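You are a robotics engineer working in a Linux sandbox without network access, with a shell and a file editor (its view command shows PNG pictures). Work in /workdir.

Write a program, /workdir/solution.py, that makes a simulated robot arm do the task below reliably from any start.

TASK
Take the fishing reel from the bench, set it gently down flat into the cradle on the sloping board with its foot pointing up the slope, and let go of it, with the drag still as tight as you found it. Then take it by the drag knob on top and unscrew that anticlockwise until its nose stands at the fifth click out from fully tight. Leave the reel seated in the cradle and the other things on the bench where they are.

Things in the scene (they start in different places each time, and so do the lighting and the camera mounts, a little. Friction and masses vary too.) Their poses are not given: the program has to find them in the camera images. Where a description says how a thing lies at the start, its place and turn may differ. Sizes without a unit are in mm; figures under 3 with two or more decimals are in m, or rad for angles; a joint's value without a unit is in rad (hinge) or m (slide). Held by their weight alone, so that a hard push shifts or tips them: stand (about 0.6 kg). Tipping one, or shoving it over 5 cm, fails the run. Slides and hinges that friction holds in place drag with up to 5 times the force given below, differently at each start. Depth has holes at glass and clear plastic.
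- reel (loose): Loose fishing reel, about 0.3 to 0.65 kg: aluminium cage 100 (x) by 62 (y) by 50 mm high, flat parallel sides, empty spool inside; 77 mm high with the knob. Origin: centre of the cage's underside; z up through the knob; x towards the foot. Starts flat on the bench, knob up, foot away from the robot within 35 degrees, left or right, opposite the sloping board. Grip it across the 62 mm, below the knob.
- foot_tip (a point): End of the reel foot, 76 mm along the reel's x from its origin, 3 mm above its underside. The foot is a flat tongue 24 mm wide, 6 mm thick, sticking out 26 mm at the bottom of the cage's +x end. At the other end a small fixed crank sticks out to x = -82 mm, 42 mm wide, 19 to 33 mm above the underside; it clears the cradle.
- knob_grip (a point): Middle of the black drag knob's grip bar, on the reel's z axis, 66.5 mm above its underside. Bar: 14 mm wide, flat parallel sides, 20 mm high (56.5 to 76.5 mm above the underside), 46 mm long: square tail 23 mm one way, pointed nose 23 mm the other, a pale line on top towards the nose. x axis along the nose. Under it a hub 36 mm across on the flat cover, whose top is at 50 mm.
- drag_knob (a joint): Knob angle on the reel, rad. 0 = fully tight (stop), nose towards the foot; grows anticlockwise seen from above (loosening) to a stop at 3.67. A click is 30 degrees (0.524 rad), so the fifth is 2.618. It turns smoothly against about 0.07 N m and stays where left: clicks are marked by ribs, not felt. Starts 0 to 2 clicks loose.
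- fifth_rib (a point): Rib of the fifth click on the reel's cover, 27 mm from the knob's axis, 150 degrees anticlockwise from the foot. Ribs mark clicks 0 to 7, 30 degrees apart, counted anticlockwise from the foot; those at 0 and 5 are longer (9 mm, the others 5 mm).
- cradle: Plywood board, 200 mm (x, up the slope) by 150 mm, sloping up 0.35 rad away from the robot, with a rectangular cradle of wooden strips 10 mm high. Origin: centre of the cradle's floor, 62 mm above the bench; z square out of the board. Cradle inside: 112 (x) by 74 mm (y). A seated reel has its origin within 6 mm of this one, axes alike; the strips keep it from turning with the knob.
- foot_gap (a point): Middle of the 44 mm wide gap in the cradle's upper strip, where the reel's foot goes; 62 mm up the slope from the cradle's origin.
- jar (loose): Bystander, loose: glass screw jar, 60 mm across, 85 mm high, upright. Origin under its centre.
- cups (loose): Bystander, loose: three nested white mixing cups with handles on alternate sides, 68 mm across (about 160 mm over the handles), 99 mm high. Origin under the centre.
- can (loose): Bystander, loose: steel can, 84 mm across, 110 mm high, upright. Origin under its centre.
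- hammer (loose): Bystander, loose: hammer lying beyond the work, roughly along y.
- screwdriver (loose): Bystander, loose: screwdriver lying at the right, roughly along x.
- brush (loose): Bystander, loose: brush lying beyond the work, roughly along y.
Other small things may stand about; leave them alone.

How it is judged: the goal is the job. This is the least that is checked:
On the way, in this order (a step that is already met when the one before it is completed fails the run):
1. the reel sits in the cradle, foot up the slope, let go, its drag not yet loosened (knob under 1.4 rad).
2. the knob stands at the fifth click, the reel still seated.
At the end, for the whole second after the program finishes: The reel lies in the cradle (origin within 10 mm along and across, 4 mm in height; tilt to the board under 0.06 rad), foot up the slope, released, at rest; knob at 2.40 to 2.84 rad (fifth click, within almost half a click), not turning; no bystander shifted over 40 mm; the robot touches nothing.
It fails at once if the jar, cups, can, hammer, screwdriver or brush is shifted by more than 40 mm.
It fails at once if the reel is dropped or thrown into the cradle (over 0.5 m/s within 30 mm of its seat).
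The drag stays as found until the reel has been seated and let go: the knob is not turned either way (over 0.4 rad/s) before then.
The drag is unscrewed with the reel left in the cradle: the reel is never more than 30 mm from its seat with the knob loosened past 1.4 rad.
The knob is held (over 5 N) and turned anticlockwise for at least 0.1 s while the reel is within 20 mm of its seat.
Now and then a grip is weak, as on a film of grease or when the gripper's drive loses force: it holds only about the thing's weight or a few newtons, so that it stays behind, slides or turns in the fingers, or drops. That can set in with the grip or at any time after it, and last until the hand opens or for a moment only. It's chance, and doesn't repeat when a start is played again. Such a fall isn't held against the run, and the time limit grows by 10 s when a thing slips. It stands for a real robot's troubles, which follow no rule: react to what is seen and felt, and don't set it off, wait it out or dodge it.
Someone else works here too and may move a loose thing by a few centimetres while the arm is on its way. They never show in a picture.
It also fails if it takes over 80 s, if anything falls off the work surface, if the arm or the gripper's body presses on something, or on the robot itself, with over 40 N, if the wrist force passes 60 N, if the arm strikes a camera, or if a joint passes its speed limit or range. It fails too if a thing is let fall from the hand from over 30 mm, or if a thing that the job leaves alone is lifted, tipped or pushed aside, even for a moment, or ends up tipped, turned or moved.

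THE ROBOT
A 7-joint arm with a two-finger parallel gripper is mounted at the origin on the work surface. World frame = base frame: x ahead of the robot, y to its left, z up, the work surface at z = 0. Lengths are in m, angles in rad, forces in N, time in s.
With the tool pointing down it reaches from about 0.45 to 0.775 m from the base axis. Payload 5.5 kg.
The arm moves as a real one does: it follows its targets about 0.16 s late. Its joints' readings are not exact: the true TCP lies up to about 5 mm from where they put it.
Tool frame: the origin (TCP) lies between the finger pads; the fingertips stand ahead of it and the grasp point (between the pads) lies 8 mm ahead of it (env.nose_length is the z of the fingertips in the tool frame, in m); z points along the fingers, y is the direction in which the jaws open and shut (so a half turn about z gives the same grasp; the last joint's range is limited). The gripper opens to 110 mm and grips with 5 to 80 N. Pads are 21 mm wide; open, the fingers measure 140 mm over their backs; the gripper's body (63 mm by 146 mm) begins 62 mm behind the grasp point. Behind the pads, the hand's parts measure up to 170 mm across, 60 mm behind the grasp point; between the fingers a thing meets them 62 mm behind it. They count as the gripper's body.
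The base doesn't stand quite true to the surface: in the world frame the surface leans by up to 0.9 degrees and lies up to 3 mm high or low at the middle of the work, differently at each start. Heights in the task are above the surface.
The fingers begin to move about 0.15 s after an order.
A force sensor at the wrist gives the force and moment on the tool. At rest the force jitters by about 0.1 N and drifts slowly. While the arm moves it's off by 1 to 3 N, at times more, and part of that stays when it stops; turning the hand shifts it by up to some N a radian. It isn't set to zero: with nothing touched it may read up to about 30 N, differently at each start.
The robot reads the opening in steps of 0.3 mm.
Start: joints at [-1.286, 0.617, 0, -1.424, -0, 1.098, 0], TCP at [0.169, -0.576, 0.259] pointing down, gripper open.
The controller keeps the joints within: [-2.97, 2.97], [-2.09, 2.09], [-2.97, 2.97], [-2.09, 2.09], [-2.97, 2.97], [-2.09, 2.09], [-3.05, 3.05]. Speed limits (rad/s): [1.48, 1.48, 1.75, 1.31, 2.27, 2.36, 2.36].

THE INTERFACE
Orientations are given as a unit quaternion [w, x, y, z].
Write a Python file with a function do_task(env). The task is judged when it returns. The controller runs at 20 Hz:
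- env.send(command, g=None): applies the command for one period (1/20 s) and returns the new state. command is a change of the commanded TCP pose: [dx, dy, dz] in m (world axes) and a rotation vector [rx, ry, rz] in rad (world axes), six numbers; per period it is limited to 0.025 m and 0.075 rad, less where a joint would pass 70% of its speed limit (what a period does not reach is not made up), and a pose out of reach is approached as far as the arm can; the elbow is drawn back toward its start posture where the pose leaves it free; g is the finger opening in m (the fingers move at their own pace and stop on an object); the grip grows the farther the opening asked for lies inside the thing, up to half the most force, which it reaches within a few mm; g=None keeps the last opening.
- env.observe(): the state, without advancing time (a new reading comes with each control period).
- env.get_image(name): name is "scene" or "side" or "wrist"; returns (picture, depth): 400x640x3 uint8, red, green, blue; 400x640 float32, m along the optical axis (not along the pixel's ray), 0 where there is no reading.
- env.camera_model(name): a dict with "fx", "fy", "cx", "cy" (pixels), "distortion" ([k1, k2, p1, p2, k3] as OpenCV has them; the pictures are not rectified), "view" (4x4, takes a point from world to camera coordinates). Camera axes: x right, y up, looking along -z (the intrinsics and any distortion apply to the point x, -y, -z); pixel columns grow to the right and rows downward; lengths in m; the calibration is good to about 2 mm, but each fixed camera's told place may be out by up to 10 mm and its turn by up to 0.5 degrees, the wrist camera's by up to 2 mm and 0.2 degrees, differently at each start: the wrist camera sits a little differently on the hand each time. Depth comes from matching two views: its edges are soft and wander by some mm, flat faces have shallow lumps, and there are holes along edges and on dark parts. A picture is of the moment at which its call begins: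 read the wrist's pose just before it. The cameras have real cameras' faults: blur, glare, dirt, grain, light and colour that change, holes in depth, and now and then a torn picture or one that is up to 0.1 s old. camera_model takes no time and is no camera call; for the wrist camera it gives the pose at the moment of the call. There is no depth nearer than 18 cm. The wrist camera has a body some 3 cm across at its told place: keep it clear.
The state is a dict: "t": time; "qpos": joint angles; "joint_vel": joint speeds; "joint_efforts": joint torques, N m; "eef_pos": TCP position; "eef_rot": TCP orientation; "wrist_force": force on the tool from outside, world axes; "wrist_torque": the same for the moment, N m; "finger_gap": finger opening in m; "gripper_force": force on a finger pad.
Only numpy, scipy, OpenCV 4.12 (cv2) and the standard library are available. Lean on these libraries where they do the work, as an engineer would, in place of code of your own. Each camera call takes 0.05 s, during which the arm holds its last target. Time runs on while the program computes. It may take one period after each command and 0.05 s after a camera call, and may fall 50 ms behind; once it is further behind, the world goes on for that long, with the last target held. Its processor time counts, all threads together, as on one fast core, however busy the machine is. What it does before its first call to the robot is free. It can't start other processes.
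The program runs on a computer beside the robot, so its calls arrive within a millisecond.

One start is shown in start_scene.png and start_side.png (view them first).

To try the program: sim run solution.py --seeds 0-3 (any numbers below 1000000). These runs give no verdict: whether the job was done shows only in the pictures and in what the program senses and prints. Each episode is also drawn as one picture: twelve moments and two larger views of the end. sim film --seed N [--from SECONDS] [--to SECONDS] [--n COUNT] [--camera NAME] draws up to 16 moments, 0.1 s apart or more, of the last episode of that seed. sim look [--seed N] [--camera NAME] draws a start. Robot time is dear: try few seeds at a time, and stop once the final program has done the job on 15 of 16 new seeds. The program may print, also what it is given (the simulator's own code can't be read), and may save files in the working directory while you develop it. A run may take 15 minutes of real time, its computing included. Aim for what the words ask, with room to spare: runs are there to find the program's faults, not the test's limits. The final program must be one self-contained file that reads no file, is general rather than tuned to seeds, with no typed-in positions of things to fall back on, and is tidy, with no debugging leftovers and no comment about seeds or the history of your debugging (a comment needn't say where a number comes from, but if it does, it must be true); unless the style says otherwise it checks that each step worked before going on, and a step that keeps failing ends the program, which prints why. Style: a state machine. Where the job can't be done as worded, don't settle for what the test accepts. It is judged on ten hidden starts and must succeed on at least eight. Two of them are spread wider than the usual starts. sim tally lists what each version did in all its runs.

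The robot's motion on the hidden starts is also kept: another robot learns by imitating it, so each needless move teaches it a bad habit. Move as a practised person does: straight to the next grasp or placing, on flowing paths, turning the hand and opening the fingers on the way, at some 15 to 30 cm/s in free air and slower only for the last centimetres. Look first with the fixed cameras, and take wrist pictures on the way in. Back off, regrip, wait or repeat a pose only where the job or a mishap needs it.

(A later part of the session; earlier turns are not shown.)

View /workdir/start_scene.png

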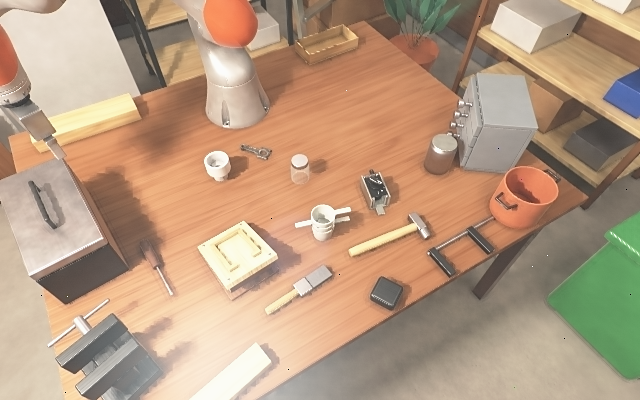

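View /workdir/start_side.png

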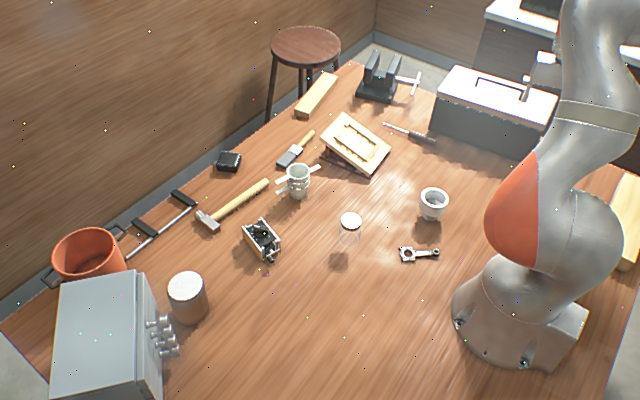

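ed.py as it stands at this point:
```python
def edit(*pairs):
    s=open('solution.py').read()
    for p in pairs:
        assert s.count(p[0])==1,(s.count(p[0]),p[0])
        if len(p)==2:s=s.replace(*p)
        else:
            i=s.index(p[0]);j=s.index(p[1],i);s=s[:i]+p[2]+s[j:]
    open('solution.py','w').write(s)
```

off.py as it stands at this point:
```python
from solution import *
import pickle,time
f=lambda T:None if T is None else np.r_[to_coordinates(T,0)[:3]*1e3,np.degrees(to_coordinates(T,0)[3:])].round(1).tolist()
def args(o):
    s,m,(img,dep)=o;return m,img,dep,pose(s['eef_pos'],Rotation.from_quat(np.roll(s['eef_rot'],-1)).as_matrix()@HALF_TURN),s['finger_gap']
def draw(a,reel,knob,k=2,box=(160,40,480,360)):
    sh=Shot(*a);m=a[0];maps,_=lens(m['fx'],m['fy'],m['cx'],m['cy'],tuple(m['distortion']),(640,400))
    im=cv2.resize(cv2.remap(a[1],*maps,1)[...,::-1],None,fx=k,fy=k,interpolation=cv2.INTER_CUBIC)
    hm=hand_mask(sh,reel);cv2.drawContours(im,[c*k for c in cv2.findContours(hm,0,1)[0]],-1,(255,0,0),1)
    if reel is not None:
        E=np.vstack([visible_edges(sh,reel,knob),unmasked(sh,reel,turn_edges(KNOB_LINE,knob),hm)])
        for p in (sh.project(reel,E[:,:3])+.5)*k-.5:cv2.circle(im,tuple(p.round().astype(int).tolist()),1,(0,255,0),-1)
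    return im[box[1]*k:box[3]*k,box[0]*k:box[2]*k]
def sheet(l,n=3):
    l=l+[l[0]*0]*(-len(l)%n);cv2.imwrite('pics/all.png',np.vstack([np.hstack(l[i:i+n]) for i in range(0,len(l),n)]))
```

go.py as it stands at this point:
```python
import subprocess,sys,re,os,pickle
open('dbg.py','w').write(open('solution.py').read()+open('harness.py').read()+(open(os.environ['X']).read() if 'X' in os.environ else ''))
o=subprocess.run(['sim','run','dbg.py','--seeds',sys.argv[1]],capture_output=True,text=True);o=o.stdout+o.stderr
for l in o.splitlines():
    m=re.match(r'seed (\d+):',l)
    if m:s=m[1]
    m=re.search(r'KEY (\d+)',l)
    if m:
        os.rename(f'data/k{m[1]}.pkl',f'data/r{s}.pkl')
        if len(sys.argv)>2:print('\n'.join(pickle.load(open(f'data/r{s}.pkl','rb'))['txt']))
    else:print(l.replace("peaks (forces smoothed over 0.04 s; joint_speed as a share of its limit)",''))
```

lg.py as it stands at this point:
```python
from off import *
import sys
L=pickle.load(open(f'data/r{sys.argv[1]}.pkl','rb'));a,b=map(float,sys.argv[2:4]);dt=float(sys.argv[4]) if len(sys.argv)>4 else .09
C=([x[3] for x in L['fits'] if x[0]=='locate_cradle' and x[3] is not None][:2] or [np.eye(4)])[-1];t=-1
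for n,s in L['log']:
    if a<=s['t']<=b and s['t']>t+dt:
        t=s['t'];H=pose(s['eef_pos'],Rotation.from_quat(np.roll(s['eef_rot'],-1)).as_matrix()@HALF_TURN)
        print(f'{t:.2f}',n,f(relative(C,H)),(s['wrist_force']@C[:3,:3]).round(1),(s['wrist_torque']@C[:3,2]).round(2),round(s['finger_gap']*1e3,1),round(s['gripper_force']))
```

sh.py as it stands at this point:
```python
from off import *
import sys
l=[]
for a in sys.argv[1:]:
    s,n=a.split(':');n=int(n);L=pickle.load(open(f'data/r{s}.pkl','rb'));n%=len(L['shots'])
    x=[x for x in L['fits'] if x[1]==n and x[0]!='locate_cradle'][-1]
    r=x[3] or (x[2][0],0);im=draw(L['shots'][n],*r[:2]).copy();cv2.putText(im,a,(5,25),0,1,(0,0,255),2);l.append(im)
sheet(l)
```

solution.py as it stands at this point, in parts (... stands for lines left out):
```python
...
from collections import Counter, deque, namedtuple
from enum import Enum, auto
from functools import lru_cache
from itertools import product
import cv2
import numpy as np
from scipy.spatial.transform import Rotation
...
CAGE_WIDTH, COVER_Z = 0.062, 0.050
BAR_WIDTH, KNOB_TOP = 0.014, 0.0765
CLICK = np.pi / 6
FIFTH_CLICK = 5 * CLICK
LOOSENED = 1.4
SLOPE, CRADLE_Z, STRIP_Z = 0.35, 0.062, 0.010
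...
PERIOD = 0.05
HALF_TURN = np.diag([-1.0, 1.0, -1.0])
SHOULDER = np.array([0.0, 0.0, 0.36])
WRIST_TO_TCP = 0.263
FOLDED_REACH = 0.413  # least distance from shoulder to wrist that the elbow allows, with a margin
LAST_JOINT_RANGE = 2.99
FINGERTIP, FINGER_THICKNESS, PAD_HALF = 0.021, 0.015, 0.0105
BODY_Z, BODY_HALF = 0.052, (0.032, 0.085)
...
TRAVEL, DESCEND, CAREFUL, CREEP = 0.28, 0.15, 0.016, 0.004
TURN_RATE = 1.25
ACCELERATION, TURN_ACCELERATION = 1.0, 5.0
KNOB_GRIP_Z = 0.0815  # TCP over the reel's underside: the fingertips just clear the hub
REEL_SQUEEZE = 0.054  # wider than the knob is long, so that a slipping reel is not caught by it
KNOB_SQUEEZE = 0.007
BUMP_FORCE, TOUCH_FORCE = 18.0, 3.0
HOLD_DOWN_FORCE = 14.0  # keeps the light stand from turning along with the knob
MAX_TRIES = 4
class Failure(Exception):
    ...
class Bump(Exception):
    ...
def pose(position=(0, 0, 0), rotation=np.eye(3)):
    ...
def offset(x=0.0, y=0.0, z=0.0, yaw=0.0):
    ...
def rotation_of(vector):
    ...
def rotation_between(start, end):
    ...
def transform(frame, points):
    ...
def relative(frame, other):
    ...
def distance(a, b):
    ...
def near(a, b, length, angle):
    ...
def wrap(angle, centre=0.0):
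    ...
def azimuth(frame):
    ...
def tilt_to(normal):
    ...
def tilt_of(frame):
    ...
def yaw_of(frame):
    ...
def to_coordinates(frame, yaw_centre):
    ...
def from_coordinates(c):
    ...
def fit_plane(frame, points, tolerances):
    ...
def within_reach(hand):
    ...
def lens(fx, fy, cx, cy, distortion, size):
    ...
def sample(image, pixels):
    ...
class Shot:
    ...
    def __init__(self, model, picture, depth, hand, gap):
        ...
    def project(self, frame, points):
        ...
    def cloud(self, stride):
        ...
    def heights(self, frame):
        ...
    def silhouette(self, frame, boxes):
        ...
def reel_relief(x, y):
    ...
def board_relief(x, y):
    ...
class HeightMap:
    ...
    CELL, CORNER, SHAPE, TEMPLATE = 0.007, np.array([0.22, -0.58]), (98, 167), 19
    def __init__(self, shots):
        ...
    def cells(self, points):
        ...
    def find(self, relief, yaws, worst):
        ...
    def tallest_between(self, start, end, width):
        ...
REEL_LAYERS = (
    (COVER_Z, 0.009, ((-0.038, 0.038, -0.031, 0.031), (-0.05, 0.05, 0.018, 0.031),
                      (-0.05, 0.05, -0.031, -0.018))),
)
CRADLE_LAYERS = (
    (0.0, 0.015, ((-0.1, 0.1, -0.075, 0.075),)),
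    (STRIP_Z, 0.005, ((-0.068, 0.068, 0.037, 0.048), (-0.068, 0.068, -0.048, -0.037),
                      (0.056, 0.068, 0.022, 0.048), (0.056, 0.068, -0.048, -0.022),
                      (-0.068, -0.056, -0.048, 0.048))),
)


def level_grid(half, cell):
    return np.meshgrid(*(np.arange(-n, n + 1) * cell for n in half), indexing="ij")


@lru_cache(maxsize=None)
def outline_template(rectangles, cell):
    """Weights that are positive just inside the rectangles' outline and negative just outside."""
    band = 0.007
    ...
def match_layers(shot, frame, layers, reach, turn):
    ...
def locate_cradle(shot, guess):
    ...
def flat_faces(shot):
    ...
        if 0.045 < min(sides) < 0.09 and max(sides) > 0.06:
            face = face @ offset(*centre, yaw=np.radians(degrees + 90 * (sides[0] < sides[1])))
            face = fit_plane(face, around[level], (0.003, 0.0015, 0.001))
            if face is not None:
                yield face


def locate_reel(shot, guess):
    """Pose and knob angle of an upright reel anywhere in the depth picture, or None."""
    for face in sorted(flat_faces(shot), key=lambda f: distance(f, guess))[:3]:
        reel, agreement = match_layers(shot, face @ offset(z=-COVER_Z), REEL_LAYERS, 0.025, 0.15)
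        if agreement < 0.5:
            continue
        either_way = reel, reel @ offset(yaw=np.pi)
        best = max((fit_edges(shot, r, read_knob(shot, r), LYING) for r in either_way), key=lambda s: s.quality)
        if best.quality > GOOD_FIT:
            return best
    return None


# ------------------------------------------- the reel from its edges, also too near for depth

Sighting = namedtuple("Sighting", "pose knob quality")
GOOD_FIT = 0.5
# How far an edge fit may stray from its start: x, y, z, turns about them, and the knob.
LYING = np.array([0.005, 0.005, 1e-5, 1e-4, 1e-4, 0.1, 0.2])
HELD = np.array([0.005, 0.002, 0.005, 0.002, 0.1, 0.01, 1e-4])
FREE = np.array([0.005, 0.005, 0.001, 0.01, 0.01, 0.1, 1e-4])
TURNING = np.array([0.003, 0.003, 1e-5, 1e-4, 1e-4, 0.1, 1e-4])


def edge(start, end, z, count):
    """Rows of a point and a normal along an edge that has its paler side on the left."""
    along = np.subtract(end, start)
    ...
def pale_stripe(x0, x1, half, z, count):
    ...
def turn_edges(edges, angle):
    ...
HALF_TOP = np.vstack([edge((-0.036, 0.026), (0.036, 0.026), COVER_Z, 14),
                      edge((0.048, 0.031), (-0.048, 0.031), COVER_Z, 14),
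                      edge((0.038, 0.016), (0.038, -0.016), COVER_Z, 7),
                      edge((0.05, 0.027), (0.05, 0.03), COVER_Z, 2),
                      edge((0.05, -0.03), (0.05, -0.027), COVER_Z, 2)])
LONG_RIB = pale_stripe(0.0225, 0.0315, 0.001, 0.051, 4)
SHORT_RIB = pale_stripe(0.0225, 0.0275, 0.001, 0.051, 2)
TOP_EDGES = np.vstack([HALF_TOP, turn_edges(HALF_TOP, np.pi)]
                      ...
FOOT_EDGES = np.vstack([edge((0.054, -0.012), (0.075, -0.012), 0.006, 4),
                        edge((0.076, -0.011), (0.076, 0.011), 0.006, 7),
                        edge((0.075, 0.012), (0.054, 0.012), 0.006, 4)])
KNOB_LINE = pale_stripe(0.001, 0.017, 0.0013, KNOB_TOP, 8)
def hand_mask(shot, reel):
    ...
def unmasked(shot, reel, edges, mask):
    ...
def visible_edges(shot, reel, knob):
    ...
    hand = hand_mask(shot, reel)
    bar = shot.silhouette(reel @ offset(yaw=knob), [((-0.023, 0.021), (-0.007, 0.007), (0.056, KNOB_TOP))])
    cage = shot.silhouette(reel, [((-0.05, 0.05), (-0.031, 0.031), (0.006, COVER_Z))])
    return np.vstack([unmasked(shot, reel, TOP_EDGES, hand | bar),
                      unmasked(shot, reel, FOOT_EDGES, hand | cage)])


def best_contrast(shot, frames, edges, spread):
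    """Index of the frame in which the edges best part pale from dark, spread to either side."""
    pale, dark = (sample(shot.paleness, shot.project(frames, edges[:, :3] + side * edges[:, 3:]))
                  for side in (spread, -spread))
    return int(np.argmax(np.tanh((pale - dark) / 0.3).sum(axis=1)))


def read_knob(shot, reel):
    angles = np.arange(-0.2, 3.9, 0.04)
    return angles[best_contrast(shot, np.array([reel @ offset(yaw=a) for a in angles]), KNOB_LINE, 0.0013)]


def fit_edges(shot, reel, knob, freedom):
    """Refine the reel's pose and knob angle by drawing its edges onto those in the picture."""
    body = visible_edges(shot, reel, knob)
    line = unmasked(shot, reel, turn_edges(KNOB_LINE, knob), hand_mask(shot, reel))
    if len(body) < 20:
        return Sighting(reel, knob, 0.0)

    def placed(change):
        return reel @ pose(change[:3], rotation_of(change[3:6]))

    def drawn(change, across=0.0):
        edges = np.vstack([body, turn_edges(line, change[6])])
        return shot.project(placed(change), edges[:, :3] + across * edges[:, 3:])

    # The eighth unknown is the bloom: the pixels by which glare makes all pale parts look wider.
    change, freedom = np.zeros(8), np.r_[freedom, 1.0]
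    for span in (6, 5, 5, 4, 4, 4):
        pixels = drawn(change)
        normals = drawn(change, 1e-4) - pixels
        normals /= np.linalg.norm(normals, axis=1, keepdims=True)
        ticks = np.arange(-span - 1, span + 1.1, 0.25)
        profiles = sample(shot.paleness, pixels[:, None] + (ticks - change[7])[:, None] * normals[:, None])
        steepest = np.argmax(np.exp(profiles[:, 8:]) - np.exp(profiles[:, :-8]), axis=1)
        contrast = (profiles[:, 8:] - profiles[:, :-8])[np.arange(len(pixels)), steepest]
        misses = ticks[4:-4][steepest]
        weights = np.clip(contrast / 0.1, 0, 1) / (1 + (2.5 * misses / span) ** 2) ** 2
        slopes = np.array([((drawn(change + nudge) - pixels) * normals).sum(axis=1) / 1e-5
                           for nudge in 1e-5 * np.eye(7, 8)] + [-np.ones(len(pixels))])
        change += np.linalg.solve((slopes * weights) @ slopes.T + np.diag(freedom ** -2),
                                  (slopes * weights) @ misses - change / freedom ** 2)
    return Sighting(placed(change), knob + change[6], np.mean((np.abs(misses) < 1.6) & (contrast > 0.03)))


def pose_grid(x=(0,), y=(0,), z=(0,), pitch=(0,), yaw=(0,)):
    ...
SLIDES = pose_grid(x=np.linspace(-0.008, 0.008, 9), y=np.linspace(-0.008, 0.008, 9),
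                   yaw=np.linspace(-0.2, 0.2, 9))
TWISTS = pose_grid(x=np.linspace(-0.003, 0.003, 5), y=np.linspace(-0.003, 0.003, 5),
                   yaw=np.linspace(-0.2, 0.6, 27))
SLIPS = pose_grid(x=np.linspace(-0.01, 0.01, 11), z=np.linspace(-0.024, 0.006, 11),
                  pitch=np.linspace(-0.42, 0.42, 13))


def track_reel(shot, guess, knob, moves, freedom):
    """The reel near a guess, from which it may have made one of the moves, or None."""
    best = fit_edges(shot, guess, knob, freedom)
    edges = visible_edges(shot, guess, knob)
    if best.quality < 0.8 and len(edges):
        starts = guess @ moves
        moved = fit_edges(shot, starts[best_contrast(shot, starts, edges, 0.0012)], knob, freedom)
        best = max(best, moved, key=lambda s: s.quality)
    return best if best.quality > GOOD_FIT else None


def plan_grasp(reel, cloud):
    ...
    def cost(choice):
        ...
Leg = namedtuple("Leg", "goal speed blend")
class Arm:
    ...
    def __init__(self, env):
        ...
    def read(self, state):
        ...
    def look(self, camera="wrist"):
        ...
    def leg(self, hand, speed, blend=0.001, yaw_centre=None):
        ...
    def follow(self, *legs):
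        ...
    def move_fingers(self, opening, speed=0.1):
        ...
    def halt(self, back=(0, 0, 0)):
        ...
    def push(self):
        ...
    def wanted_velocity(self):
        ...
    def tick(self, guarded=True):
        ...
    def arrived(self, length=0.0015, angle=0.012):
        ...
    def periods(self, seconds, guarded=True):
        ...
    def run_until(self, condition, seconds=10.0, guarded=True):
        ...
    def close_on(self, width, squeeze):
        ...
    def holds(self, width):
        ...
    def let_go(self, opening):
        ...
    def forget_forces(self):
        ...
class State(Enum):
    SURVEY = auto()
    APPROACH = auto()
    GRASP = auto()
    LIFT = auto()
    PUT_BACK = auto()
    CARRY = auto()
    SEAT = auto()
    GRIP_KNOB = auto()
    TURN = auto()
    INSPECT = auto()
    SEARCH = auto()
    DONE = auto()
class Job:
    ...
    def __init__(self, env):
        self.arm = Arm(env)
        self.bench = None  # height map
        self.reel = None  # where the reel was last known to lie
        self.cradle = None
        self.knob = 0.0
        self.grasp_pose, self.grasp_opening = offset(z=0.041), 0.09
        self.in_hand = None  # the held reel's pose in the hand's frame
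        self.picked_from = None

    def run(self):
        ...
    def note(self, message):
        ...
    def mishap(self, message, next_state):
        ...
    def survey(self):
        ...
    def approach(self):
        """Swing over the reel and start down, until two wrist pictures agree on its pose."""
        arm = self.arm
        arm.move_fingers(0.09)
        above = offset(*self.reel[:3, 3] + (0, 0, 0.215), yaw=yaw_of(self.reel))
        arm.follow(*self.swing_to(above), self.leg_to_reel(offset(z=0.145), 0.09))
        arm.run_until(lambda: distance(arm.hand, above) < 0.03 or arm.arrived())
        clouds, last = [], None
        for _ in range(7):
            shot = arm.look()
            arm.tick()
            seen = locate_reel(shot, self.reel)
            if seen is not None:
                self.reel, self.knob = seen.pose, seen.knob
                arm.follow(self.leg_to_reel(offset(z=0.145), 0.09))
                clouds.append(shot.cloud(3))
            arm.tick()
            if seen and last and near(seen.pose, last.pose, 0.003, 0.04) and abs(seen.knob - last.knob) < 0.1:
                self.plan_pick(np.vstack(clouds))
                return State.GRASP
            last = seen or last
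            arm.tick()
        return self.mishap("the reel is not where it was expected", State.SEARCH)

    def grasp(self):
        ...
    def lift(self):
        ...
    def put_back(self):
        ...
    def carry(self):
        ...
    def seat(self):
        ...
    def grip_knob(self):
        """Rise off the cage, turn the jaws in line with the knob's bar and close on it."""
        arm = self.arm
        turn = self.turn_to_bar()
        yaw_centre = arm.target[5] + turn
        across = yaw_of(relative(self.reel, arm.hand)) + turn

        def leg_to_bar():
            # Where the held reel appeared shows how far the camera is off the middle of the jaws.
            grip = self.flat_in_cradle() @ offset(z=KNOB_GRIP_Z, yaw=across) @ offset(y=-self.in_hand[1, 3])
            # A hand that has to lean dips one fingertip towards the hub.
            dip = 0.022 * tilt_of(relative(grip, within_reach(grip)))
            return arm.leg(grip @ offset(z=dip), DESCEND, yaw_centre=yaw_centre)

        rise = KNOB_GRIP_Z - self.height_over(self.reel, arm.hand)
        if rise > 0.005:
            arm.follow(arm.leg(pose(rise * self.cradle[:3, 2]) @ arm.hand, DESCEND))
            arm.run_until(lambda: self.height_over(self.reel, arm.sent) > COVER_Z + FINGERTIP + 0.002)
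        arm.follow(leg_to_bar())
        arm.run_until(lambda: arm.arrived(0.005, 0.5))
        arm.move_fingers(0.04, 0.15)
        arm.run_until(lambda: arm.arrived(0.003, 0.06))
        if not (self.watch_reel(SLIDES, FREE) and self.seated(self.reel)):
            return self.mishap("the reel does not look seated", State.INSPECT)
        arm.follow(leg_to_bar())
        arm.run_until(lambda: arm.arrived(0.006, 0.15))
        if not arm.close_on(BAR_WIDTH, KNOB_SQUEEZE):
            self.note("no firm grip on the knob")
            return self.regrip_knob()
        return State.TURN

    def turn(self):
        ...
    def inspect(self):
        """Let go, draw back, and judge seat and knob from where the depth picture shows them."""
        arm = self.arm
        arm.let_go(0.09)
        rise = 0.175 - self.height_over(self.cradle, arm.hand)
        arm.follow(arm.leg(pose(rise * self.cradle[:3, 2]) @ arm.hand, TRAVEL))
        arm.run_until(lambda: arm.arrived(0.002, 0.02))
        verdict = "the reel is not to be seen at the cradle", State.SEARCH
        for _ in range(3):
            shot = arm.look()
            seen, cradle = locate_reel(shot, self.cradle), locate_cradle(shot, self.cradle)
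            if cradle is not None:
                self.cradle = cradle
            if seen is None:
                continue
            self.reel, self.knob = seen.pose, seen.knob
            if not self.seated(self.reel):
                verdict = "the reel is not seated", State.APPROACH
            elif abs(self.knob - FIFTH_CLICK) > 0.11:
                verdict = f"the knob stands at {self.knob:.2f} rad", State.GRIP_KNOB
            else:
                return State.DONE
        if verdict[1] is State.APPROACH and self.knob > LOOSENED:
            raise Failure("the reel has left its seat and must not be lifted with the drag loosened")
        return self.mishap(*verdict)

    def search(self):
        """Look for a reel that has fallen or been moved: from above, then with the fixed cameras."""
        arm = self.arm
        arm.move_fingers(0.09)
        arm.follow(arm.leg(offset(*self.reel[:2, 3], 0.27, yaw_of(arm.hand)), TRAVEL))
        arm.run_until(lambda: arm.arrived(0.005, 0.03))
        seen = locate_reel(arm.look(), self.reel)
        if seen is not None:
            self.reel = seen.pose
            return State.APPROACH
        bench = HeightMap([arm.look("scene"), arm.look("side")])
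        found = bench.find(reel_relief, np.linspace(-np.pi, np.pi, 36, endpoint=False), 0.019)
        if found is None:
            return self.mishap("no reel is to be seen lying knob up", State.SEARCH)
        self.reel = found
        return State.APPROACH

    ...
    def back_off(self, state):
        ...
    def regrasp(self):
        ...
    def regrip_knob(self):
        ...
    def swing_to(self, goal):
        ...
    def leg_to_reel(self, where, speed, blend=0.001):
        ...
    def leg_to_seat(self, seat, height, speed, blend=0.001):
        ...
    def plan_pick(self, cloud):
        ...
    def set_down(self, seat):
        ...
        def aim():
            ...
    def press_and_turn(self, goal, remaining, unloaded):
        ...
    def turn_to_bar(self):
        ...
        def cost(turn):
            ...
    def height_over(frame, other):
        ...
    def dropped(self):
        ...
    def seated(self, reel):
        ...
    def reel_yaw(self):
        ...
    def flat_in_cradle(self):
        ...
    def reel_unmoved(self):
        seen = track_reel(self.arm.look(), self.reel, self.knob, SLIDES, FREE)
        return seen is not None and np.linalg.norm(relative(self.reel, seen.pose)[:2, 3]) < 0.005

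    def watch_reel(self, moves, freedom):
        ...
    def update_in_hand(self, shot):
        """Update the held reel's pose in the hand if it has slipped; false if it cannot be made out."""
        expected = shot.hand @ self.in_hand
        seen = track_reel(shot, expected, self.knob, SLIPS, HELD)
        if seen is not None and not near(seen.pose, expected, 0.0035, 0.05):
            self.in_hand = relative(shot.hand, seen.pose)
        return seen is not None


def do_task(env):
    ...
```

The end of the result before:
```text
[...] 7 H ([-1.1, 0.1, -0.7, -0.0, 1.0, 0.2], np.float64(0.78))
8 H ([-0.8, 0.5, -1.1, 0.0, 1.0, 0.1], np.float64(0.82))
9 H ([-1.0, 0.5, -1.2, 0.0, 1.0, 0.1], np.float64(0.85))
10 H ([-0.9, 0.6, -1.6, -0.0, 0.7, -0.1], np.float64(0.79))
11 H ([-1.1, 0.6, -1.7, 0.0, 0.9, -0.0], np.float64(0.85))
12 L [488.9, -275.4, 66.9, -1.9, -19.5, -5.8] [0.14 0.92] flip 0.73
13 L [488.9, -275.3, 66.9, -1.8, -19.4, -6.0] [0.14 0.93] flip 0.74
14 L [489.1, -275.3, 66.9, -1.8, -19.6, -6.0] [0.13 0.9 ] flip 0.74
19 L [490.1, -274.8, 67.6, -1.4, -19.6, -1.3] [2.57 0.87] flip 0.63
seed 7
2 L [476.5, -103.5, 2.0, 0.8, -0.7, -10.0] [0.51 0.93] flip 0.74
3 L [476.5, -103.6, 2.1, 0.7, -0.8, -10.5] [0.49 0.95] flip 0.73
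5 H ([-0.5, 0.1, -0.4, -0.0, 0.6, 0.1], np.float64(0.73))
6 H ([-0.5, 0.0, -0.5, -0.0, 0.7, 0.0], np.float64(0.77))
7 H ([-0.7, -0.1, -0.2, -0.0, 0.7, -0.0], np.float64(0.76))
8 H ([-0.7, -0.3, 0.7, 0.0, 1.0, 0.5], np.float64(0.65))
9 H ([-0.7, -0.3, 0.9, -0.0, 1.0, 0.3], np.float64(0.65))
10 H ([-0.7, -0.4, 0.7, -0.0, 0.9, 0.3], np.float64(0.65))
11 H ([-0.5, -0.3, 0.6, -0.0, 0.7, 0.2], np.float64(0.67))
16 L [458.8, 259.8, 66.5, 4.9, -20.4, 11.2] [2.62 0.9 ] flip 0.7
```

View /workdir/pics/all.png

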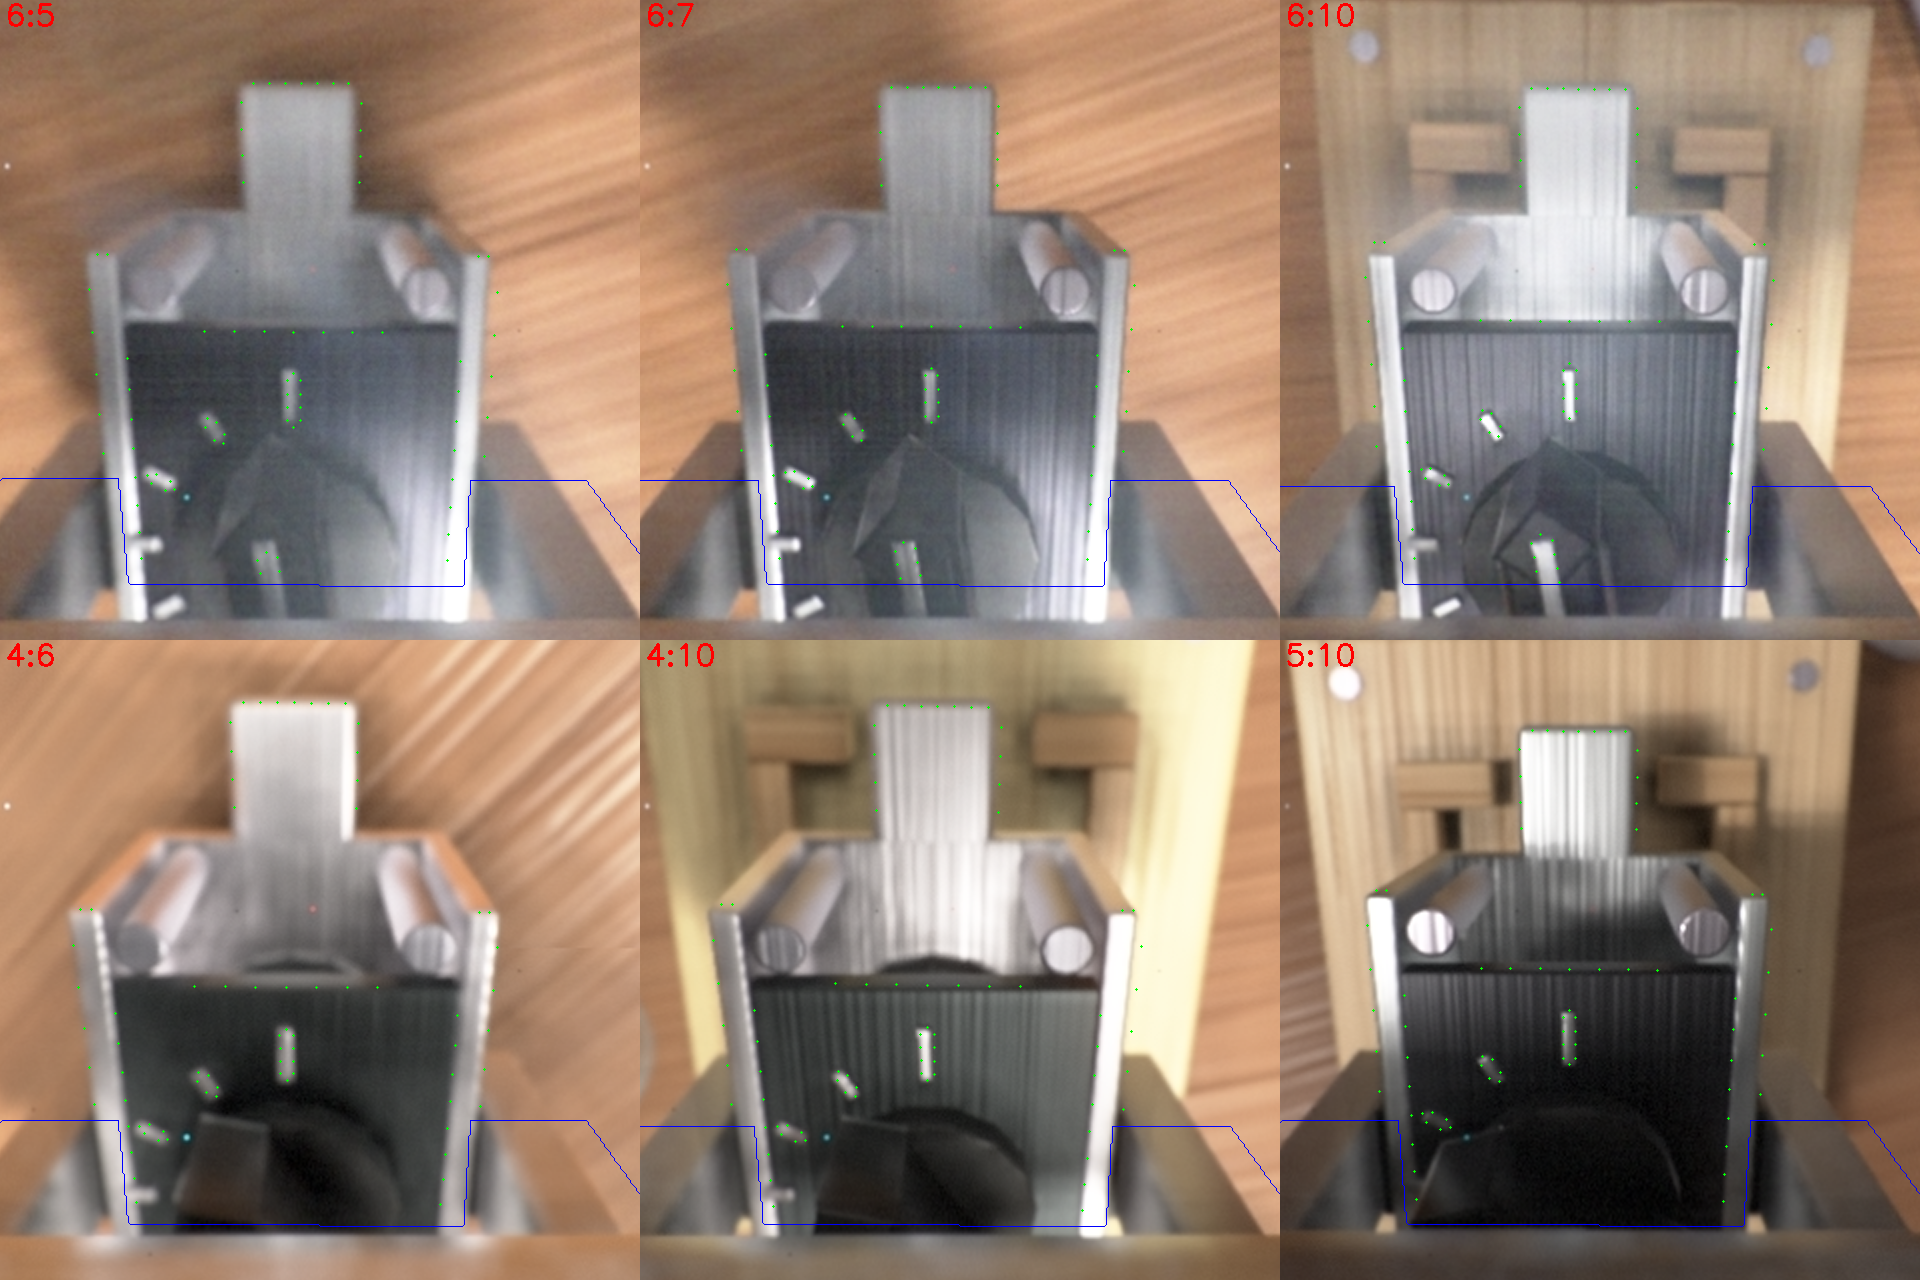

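```bash
cd /workdir; cat > e4.py <<'E'
from ed import edit
edit(
('def locate_reel(shot, guess):','    for face in sorted','''def solid_share(shot, frames, points):
    """For frames in one plane, the share of a top face's points that the depth picture bears out."""
    heights = sample(shot.heights(frames[0]), shot.project(frames, points).round())
    return (np.abs(heights - points[:, 2]) < 0.0035).mean(axis=1)


def locate_reel(shot, guess, knob):
    """An upright reel anywhere in the depth picture, its knob within a quarter turn of knob, or None."""
'''),
('        either_way = reel, reel','        if best.quality > GOOD_FIT','''        either_way = np.array([reel, reel @ offset(yaw=np.pi)])
        fits = [fit_edges(shot, way, read_knob(shot, way, knob), LYING) for way in either_way]
        best = fits[np.argmax(solid_share(shot, either_way, FOOT_AND_CRANK) + [fit.quality for fit in fits])]
'''),
('\n\ndef level_grid','''FOOT_AND_CRANK = np.array([*product((0.06, 0.066, 0.072), (-0.007, 0, 0.007), (0.006,)),
                           *product((-0.066, -0.071, -0.076), (0.011, 0.014, 0.017), (0.032,))])
BAR_TOP = np.array(list(product(np.linspace(-0.021, 0.015, 13), (-0.005, 0, 0.005), (KNOB_TOP,))))


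def level_grid'''),
('def best_contrast(','def fit_edges','''def edge_contrast(shot, frames, edges):
    """For each frame, how well the edges part pale from dark, from -1 to 1."""
    pale, dark = (sample(shot.paleness, shot.project(frames, edges[:, :3] + side * edges[:, 3:]))
                  for side in (0.0012, -0.0012))
    return np.tanh((pale - dark) / 0.2).mean(axis=1)


def read_knob(shot, reel, guess):
    angles = guess + np.arange(-1.5, 1.5, 0.04)
    frames = np.array([reel @ offset(yaw=angle) for angle in angles])
    return angles[np.argmax(edge_contrast(shot, frames, KNOB_LINE) + solid_share(shot, frames, BAR_TOP))]


'''),
('starts[best_contrast(shot, starts, edges, 0.0012)]','starts[np.argmax(edge_contrast(shot, starts, edges))]'),
('locate_reel(shot, self.reel)','locate_reel(shot, self.reel, self.knob)'),
('locate_reel(shot, self.cradle)','locate_reel(shot, self.cradle, self.knob)'),
('locate_reel(arm.look(), self.reel)','locate_reel(arm.look(), self.reel, self.knob)'),
('self.knob = 0.0','self.knob = CLICK  # the middle of the range it starts in, until it has been seen'),
('expected, 0.0035, 0.05)','expected, 0.0035, 0.06)'),
('0.01, 0.01, 0.1, 1e-4])','0.01, 0.01, 0.1, 0.05])'),
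('''        yaw_centre = arm.target[5] + turn
        across = yaw_of(relative(self.reel, arm.hand)) + turn
''','''        yaw_centre = arm.target[5] + turn
        half_turns = yaw_of(relative(self.reel, arm.hand)) + turn - self.knob
'''),
('''            grip = self.flat_in_cradle() @ offset(z=KNOB_GRIP_Z, yaw=across) @ offset(y=-self.in_hand[1, 3])
''','''            grip = (self.flat_in_cradle() @ offset(z=KNOB_GRIP_Z, yaw=self.knob + half_turns)
                    @ offset(y=-self.in_hand[1, 3]))
'''),
)
E
python3 e4.py
cat > t4.py <<'E'
from off import *
import sys
rng=np.random.default_rng(0)
for s in sys.argv[1:]:
    L=pickle.load(open(f'data/r{s}.pkl','rb'));print('seed',s)
    for name,n,a,r in L['fits']:
        if r is None:continue
        sh=Shot(*L['shots'][n])
        if name=='locate_reel':
            print(n,solid_share(sh,np.array([r[0],r[0]@offset(yaw=np.pi)]),FOOT_AND_CRANK).round(2),np.round(locate_reel(sh,a[0],r[1]+.5)[1:],2),end='; ')
        elif name=='track_reel':
            held=abs(sh.gap-.062)<.002;mv,fr=(SLIPS,HELD) if held else (TWISTS,TURNING) if sh.gap<.02 else (SLIDES,FREE)
            T=fit_edges(sh,r[0],r[1],fr);bad=[];q=[]
            for i in range(12):
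                m=mv[rng.integers(len(mv))];m=from_coordinates(to_coordinates(m,0)*rng.uniform(.5,1))
                x=track_reel(sh,T.pose@np.linalg.inv(m),r[1],mv,fr)
                if not x or not near(x.pose,T.pose,.003,.04):bad.append(x and round(float(x.quality),2))
                an=rng.uniform(0,6.3);x=track_reel(sh,T.pose@offset(.025*np.cos(an),.025*np.sin(an)),r[1],mv,fr);q.append(x.quality if x else 0)
            print('\n',n,held,round(T.quality,2),bad,'wrong',np.sort(q)[-2:].round(2),end='')
    print()
E
python3 t4.py 0 6 7
```

```bash
cd /workdir; python3 go.py 4; python3 lg.py 4 12 16; python3 go.py 8-11
```

```text
seed 0
2 [1. 0.] [0.88 0.69]; 3 [1. 0.] [0.98 0.85]; 
 4 False 0.63 [] wrong [0 0]
 5 True 0.79 [] wrong [0 0]
 6 True 0.79 [] wrong [0 0]
 7 True 0.73 [] wrong [0 0]
 8 True 0.76 [] wrong [0 0]
 9 True 0.76 [] wrong [0 0]
 10 True 0.8 [] wrong [0 0]
 11 True 0.84 [] wrong [0 0]
 12 False 0.7 [] wrong [0 0]
 13 False 0.73 [] wrong [0 0]
 14 False 0.73 [] wrong [0 0]
 15 False 0.7 [] wrong [0 0]16 [0.67 0.  ] [2.61 0.87]; 
seed 6
2 [1. 0.] [0.13 0.88]; 3 [1. 0.] [0.15 0.93]; 
 4 False 0.91 [] wrong [0 0]
 5 True 0.77 [] wrong [0 0]
 6 True 0.87 [] wrong [0 0]
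 7 True 0.74 [] wrong [0 0]
 8 True 0.8 [] wrong [0 0]
 9 True 0.75 [] wrong [0 0]
 10 True 0.73 [] wrong [0 0]
 11 True 0.82 [] wrong [0 0]12 [1. 0.] [0.14 0.92]; 13 [1. 0.] [0.14 0.93]; 14 [1. 0.] [0.14 0.9 ]; 
 15 False 0.85 [] wrong [0 0]
 16 False 0.68 [] wrong [0 0]
 17 False 0.89 [] wrong [0 0]
 18 False 0.91 [] wrong [0 0]19 [0.83 0.  ] [2.58 0.88]; 
seed 7
2 [1. 0.] [0.51 0.93]; 3 [1.   0.06] [0.49 0.94]; 
 4 False 0.93 [] wrong [0 0]
 5 True 0.74 [] wrong [0 0]
 6 True 0.73 [] wrong [0 0]
 7 True 0.76 [] wrong [0 0]
 8 True 0.68 [0.59] wrong [0 0]
 9 True 0.71 [] wrong [0 0]
 10 True 0.72 [] wrong [0 0]
 11 True 0.68 [] wrong [0 0]
 12 False 0.8 [] wrong [0 0]
 13 False 0.82 [] wrong [0 0]
 14 False 0.82 [] wrong [0 0]
 15 False 0.82 [] wrong [0 0]16 [0.5 0. ] [2.62 0.9 ];
```

```text
seed 4: ran (17.38 s, 0.13 s of it while the program computed)
  : {'wrist_N': 23.88, 'joint_speed': 0.55}
  printed:
     16.0 s  done: the reel is seated and its knob stands at 2.59 rad
seed 4 drawn, picture: /workdir/pics/film_17_4.png
1 run
12.01 grip_knob [-2.3, -1.0, 83.8, 0.2, 4.5, 28.2] [-1.2 -2.4 -0.8] 0.0 45.1 0
12.11 grip_knob [-2.2, -0.9, 83.4, 0.2, 4.5, 31.1] [-1.3 -1.8 -1.1] 0.02 40.5 0
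12.21 grip_knob [-2.2, -0.9, 83.3, 0.2, 4.5, 32.5] [-1.5 -1.4 -0.9] 0.01 40.2 0
12.31 grip_knob [-3.5, -1.0, 83.3, 0.3, 4.8, 32.7] [-1.3 -1.8 -0.9] 0.0 39.9 0
12.41 grip_knob [-5.2, -1.2, 83.4, 0.3, 5.1, 32.6] [-1.3 -1.5 -0.8] 0.02 32.4 0
12.51 grip_knob [-6.1, -1.3, 83.5, 0.3, 5.3, 32.4] [-0.9 -1.7 -1.1] 0.01 22.9 0
12.61 grip_knob [-6.2, -1.4, 83.6, 0.3, 5.4, 32.4] [-0.2 -1.   4.4] 0.09 14.1 40
12.71 turn [-6.2, -1.4, 83.6, 0.3, 5.4, 32.5] [ 2.  -2.6  1.3] 0.04 14.1 40
12.81 turn [-6.3, -1.4, 83.6, 0.3, 5.4, 34.0] [ 2.7 -3.3  2.5] -0.1 14.1 40
12.91 turn [-6.3, -1.5, 83.6, 0.3, 5.4, 37.8] [ 3.  -4.5  4.4] -0.08 14.1 40
13.01 turn [-6.2, -1.5, 83.7, 0.3, 5.4, 43.7] [ 4.6 -4.5  7.5] -0.06 14.1 40
13.11 turn [-6.1, -1.6, 83.6, 0.3, 5.4, 50.5] [ 5.4 -4.7  9.1] -0.06 14.1 40
13.21 turn [-6.0, -1.6, 83.7, 0.3, 5.4, 57.5] [ 7.2 -4.5 11.7] -0.05 14.4 41
13.31 turn [-5.8, -1.6, 83.7, 0.3, 5.3, 64.7] [ 8.  -4.5 15.3] -0.05 14.4 41
13.41 turn [-5.6, -1.7, 83.7, 0.3, 5.3, 71.8] [ 9.4 -4.3 16.7] -0.06 14.4 41
13.51 turn [-5.6, -1.5, 83.6, 0.3, 5.3, 79.0] [10.6 -2.3 14.6] -0.09 14.4 41
13.61 turn [-5.4, -1.5, 83.6, 0.3, 5.3, 86.1] [11.6 -1.1 15.5] -0.1 14.4 41
13.71 turn [-5.4, -1.4, 83.6, 0.3, 5.3, 93.3] [12.1  0.9 15.6] -0.16 14.4 40
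13.81 turn [-5.2, -1.3, 83.6, 0.3, 5.3, 100.5] [13.7  0.4 16.4] -0.16 14.4 40
13.96 turn [-5.1, -1.2, 83.6, 0.3, 5.2, 110.5] [11.6  5.1 14.2] -0.21 14.4 40
14.06 turn [-5.1, -1.2, 83.6, 0.3, 5.2, 115.9] [13.6  4.5 16.8] -0.23 14.4 40
14.16 turn [-5.0, -1.0, 83.6, 0.4, 5.2, 122.3] [14.4  6.3 16.1] -0.24 14.4 40
14.26 turn [-5.0, -1.0, 83.6, 0.4, 5.2, 129.2] [11.4  7.5 15.6] -0.27 14.4 40
14.36 turn [-4.9, -0.9, 83.6, 0.4, 5.2, 136.0] [11.4  9.7 14.7] -0.33 14.1 40
14.51 turn [-5.0, -0.8, 83.6, 0.4, 5.2, 143.9] [10.9  7.9 15.7] -0.31 14.1 40
14.61 turn [-4.9, -0.7, 83.6, 0.4, 5.2, 147.0] [ 9.8  9.1 14.7] -0.31 14.1 40
14.71 turn [-5.0, -0.7, 83.6, 0.4, 5.2, 149.4] [ 8.1  9.5 12.9] -0.29 14.1 40
14.81 turn [-5.0, -0.7, 83.6, 0.4, 5.2, 150.5] [ 7.8  8.5 12.4] -0.28 14.1 40
14.91 inspect [-5.0, -0.7, 83.6, 0.4, 5.2, 151.0] [ 7.3  8.4 11.2] -0.28 14.1 40
15.01 inspect [-5.0, -0.7, 83.6, 0.4, 5.2, 151.2] [ 7.2  8.4 11.4] -0.29 14.1 40
15.11 inspect [-6.4, -1.1, 83.4, 0.3, 5.4, 151.2] [-4.1  5.2 -1. ] -0.08 25.2 0
15.21 inspect [-6.4, -1.1, 83.9, 0.3, 5.4, 151.2] [-3.5  5.7 -2.1] -0.09 39.6 0
15.31 inspect [-6.5, -1.1, 89.0, 0.3, 5.7, 151.2] [-3.6  5.8 -3.4] -0.09 54.6 0
15.41 inspect [-6.3, -1.3, 102.3, 0.3, 6.3, 151.2] [-3.5  5.2 -2.6] -0.09 69.7 0
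15.51 inspect [-5.9, -1.6, 122.2, 0.3, 7.0, 151.2] [-3.8  5.6 -1.1] -0.07 84.7 0
15.61 inspect [-5.8, -1.7, 142.0, 0.4, 7.6, 151.2] [-3.6  5.9  0.1] -0.1 89.3 0
15.71 inspect [-5.9, -1.6, 157.8, 0.4, 7.9, 151.2] [-3.6  4.7  0.8] -0.08 89.9 0
15.81 inspect [-6.1, -1.4, 167.7, 0.4, 8.1, 151.2] [-4.2  5.5  0.8] -0.08 89.9 0
15.91 inspect [-6.2, -1.2, 172.3, 0.4, 8.2, 151.2] [-3.7  5.6 -0.4] -0.08 89.9 0
seed 8: ran (19.85 s, 0.05 s of it while the program computed)
  : {'wrist_N': 20.37, 'joint_speed': 0.47}; upsets: ['reel was moved 16 mm at 4.1 s']
  printed:
     18.5 s  done: the reel is seated and its knob stands at 2.57 rad
seed 9: ran (16.42 s, 0.12 s of it while the program computed)
  : {'wrist_N': 31.62, 'joint_speed': 0.59}; upsets: ['reel was moved 22 mm at 2.5 s']
  printed:
     15.0 s  done: the reel is seated and its knob stands at 2.61 rad
seed 10: ran (18.48 s, 0.13 s of it while the program computed)
  : {'wrist_N': 15.84, 'joint_speed': 0.64}
  printed:
     17.1 s  done: the reel is seated and its knob stands at 2.55 rad
seed 11: ran (16.56 s, 0.06 s of it while the program computed)
  : {'wrist_N': 29.84, 'joint_speed': 0.5}
  printed:
     15.2 s  done: the reel is seated and its knob stands at 2.60 rad
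seed 8 drawn, picture: /workdir/pics/film_21_8.png
seed 9 drawn, picture: /workdir/pics/film_21_9.png
seed 10 drawn, picture: /workdir/pics/film_21_10.png
seed 11 drawn, picture: /workdir/pics/film_21_11.png
4 run
```

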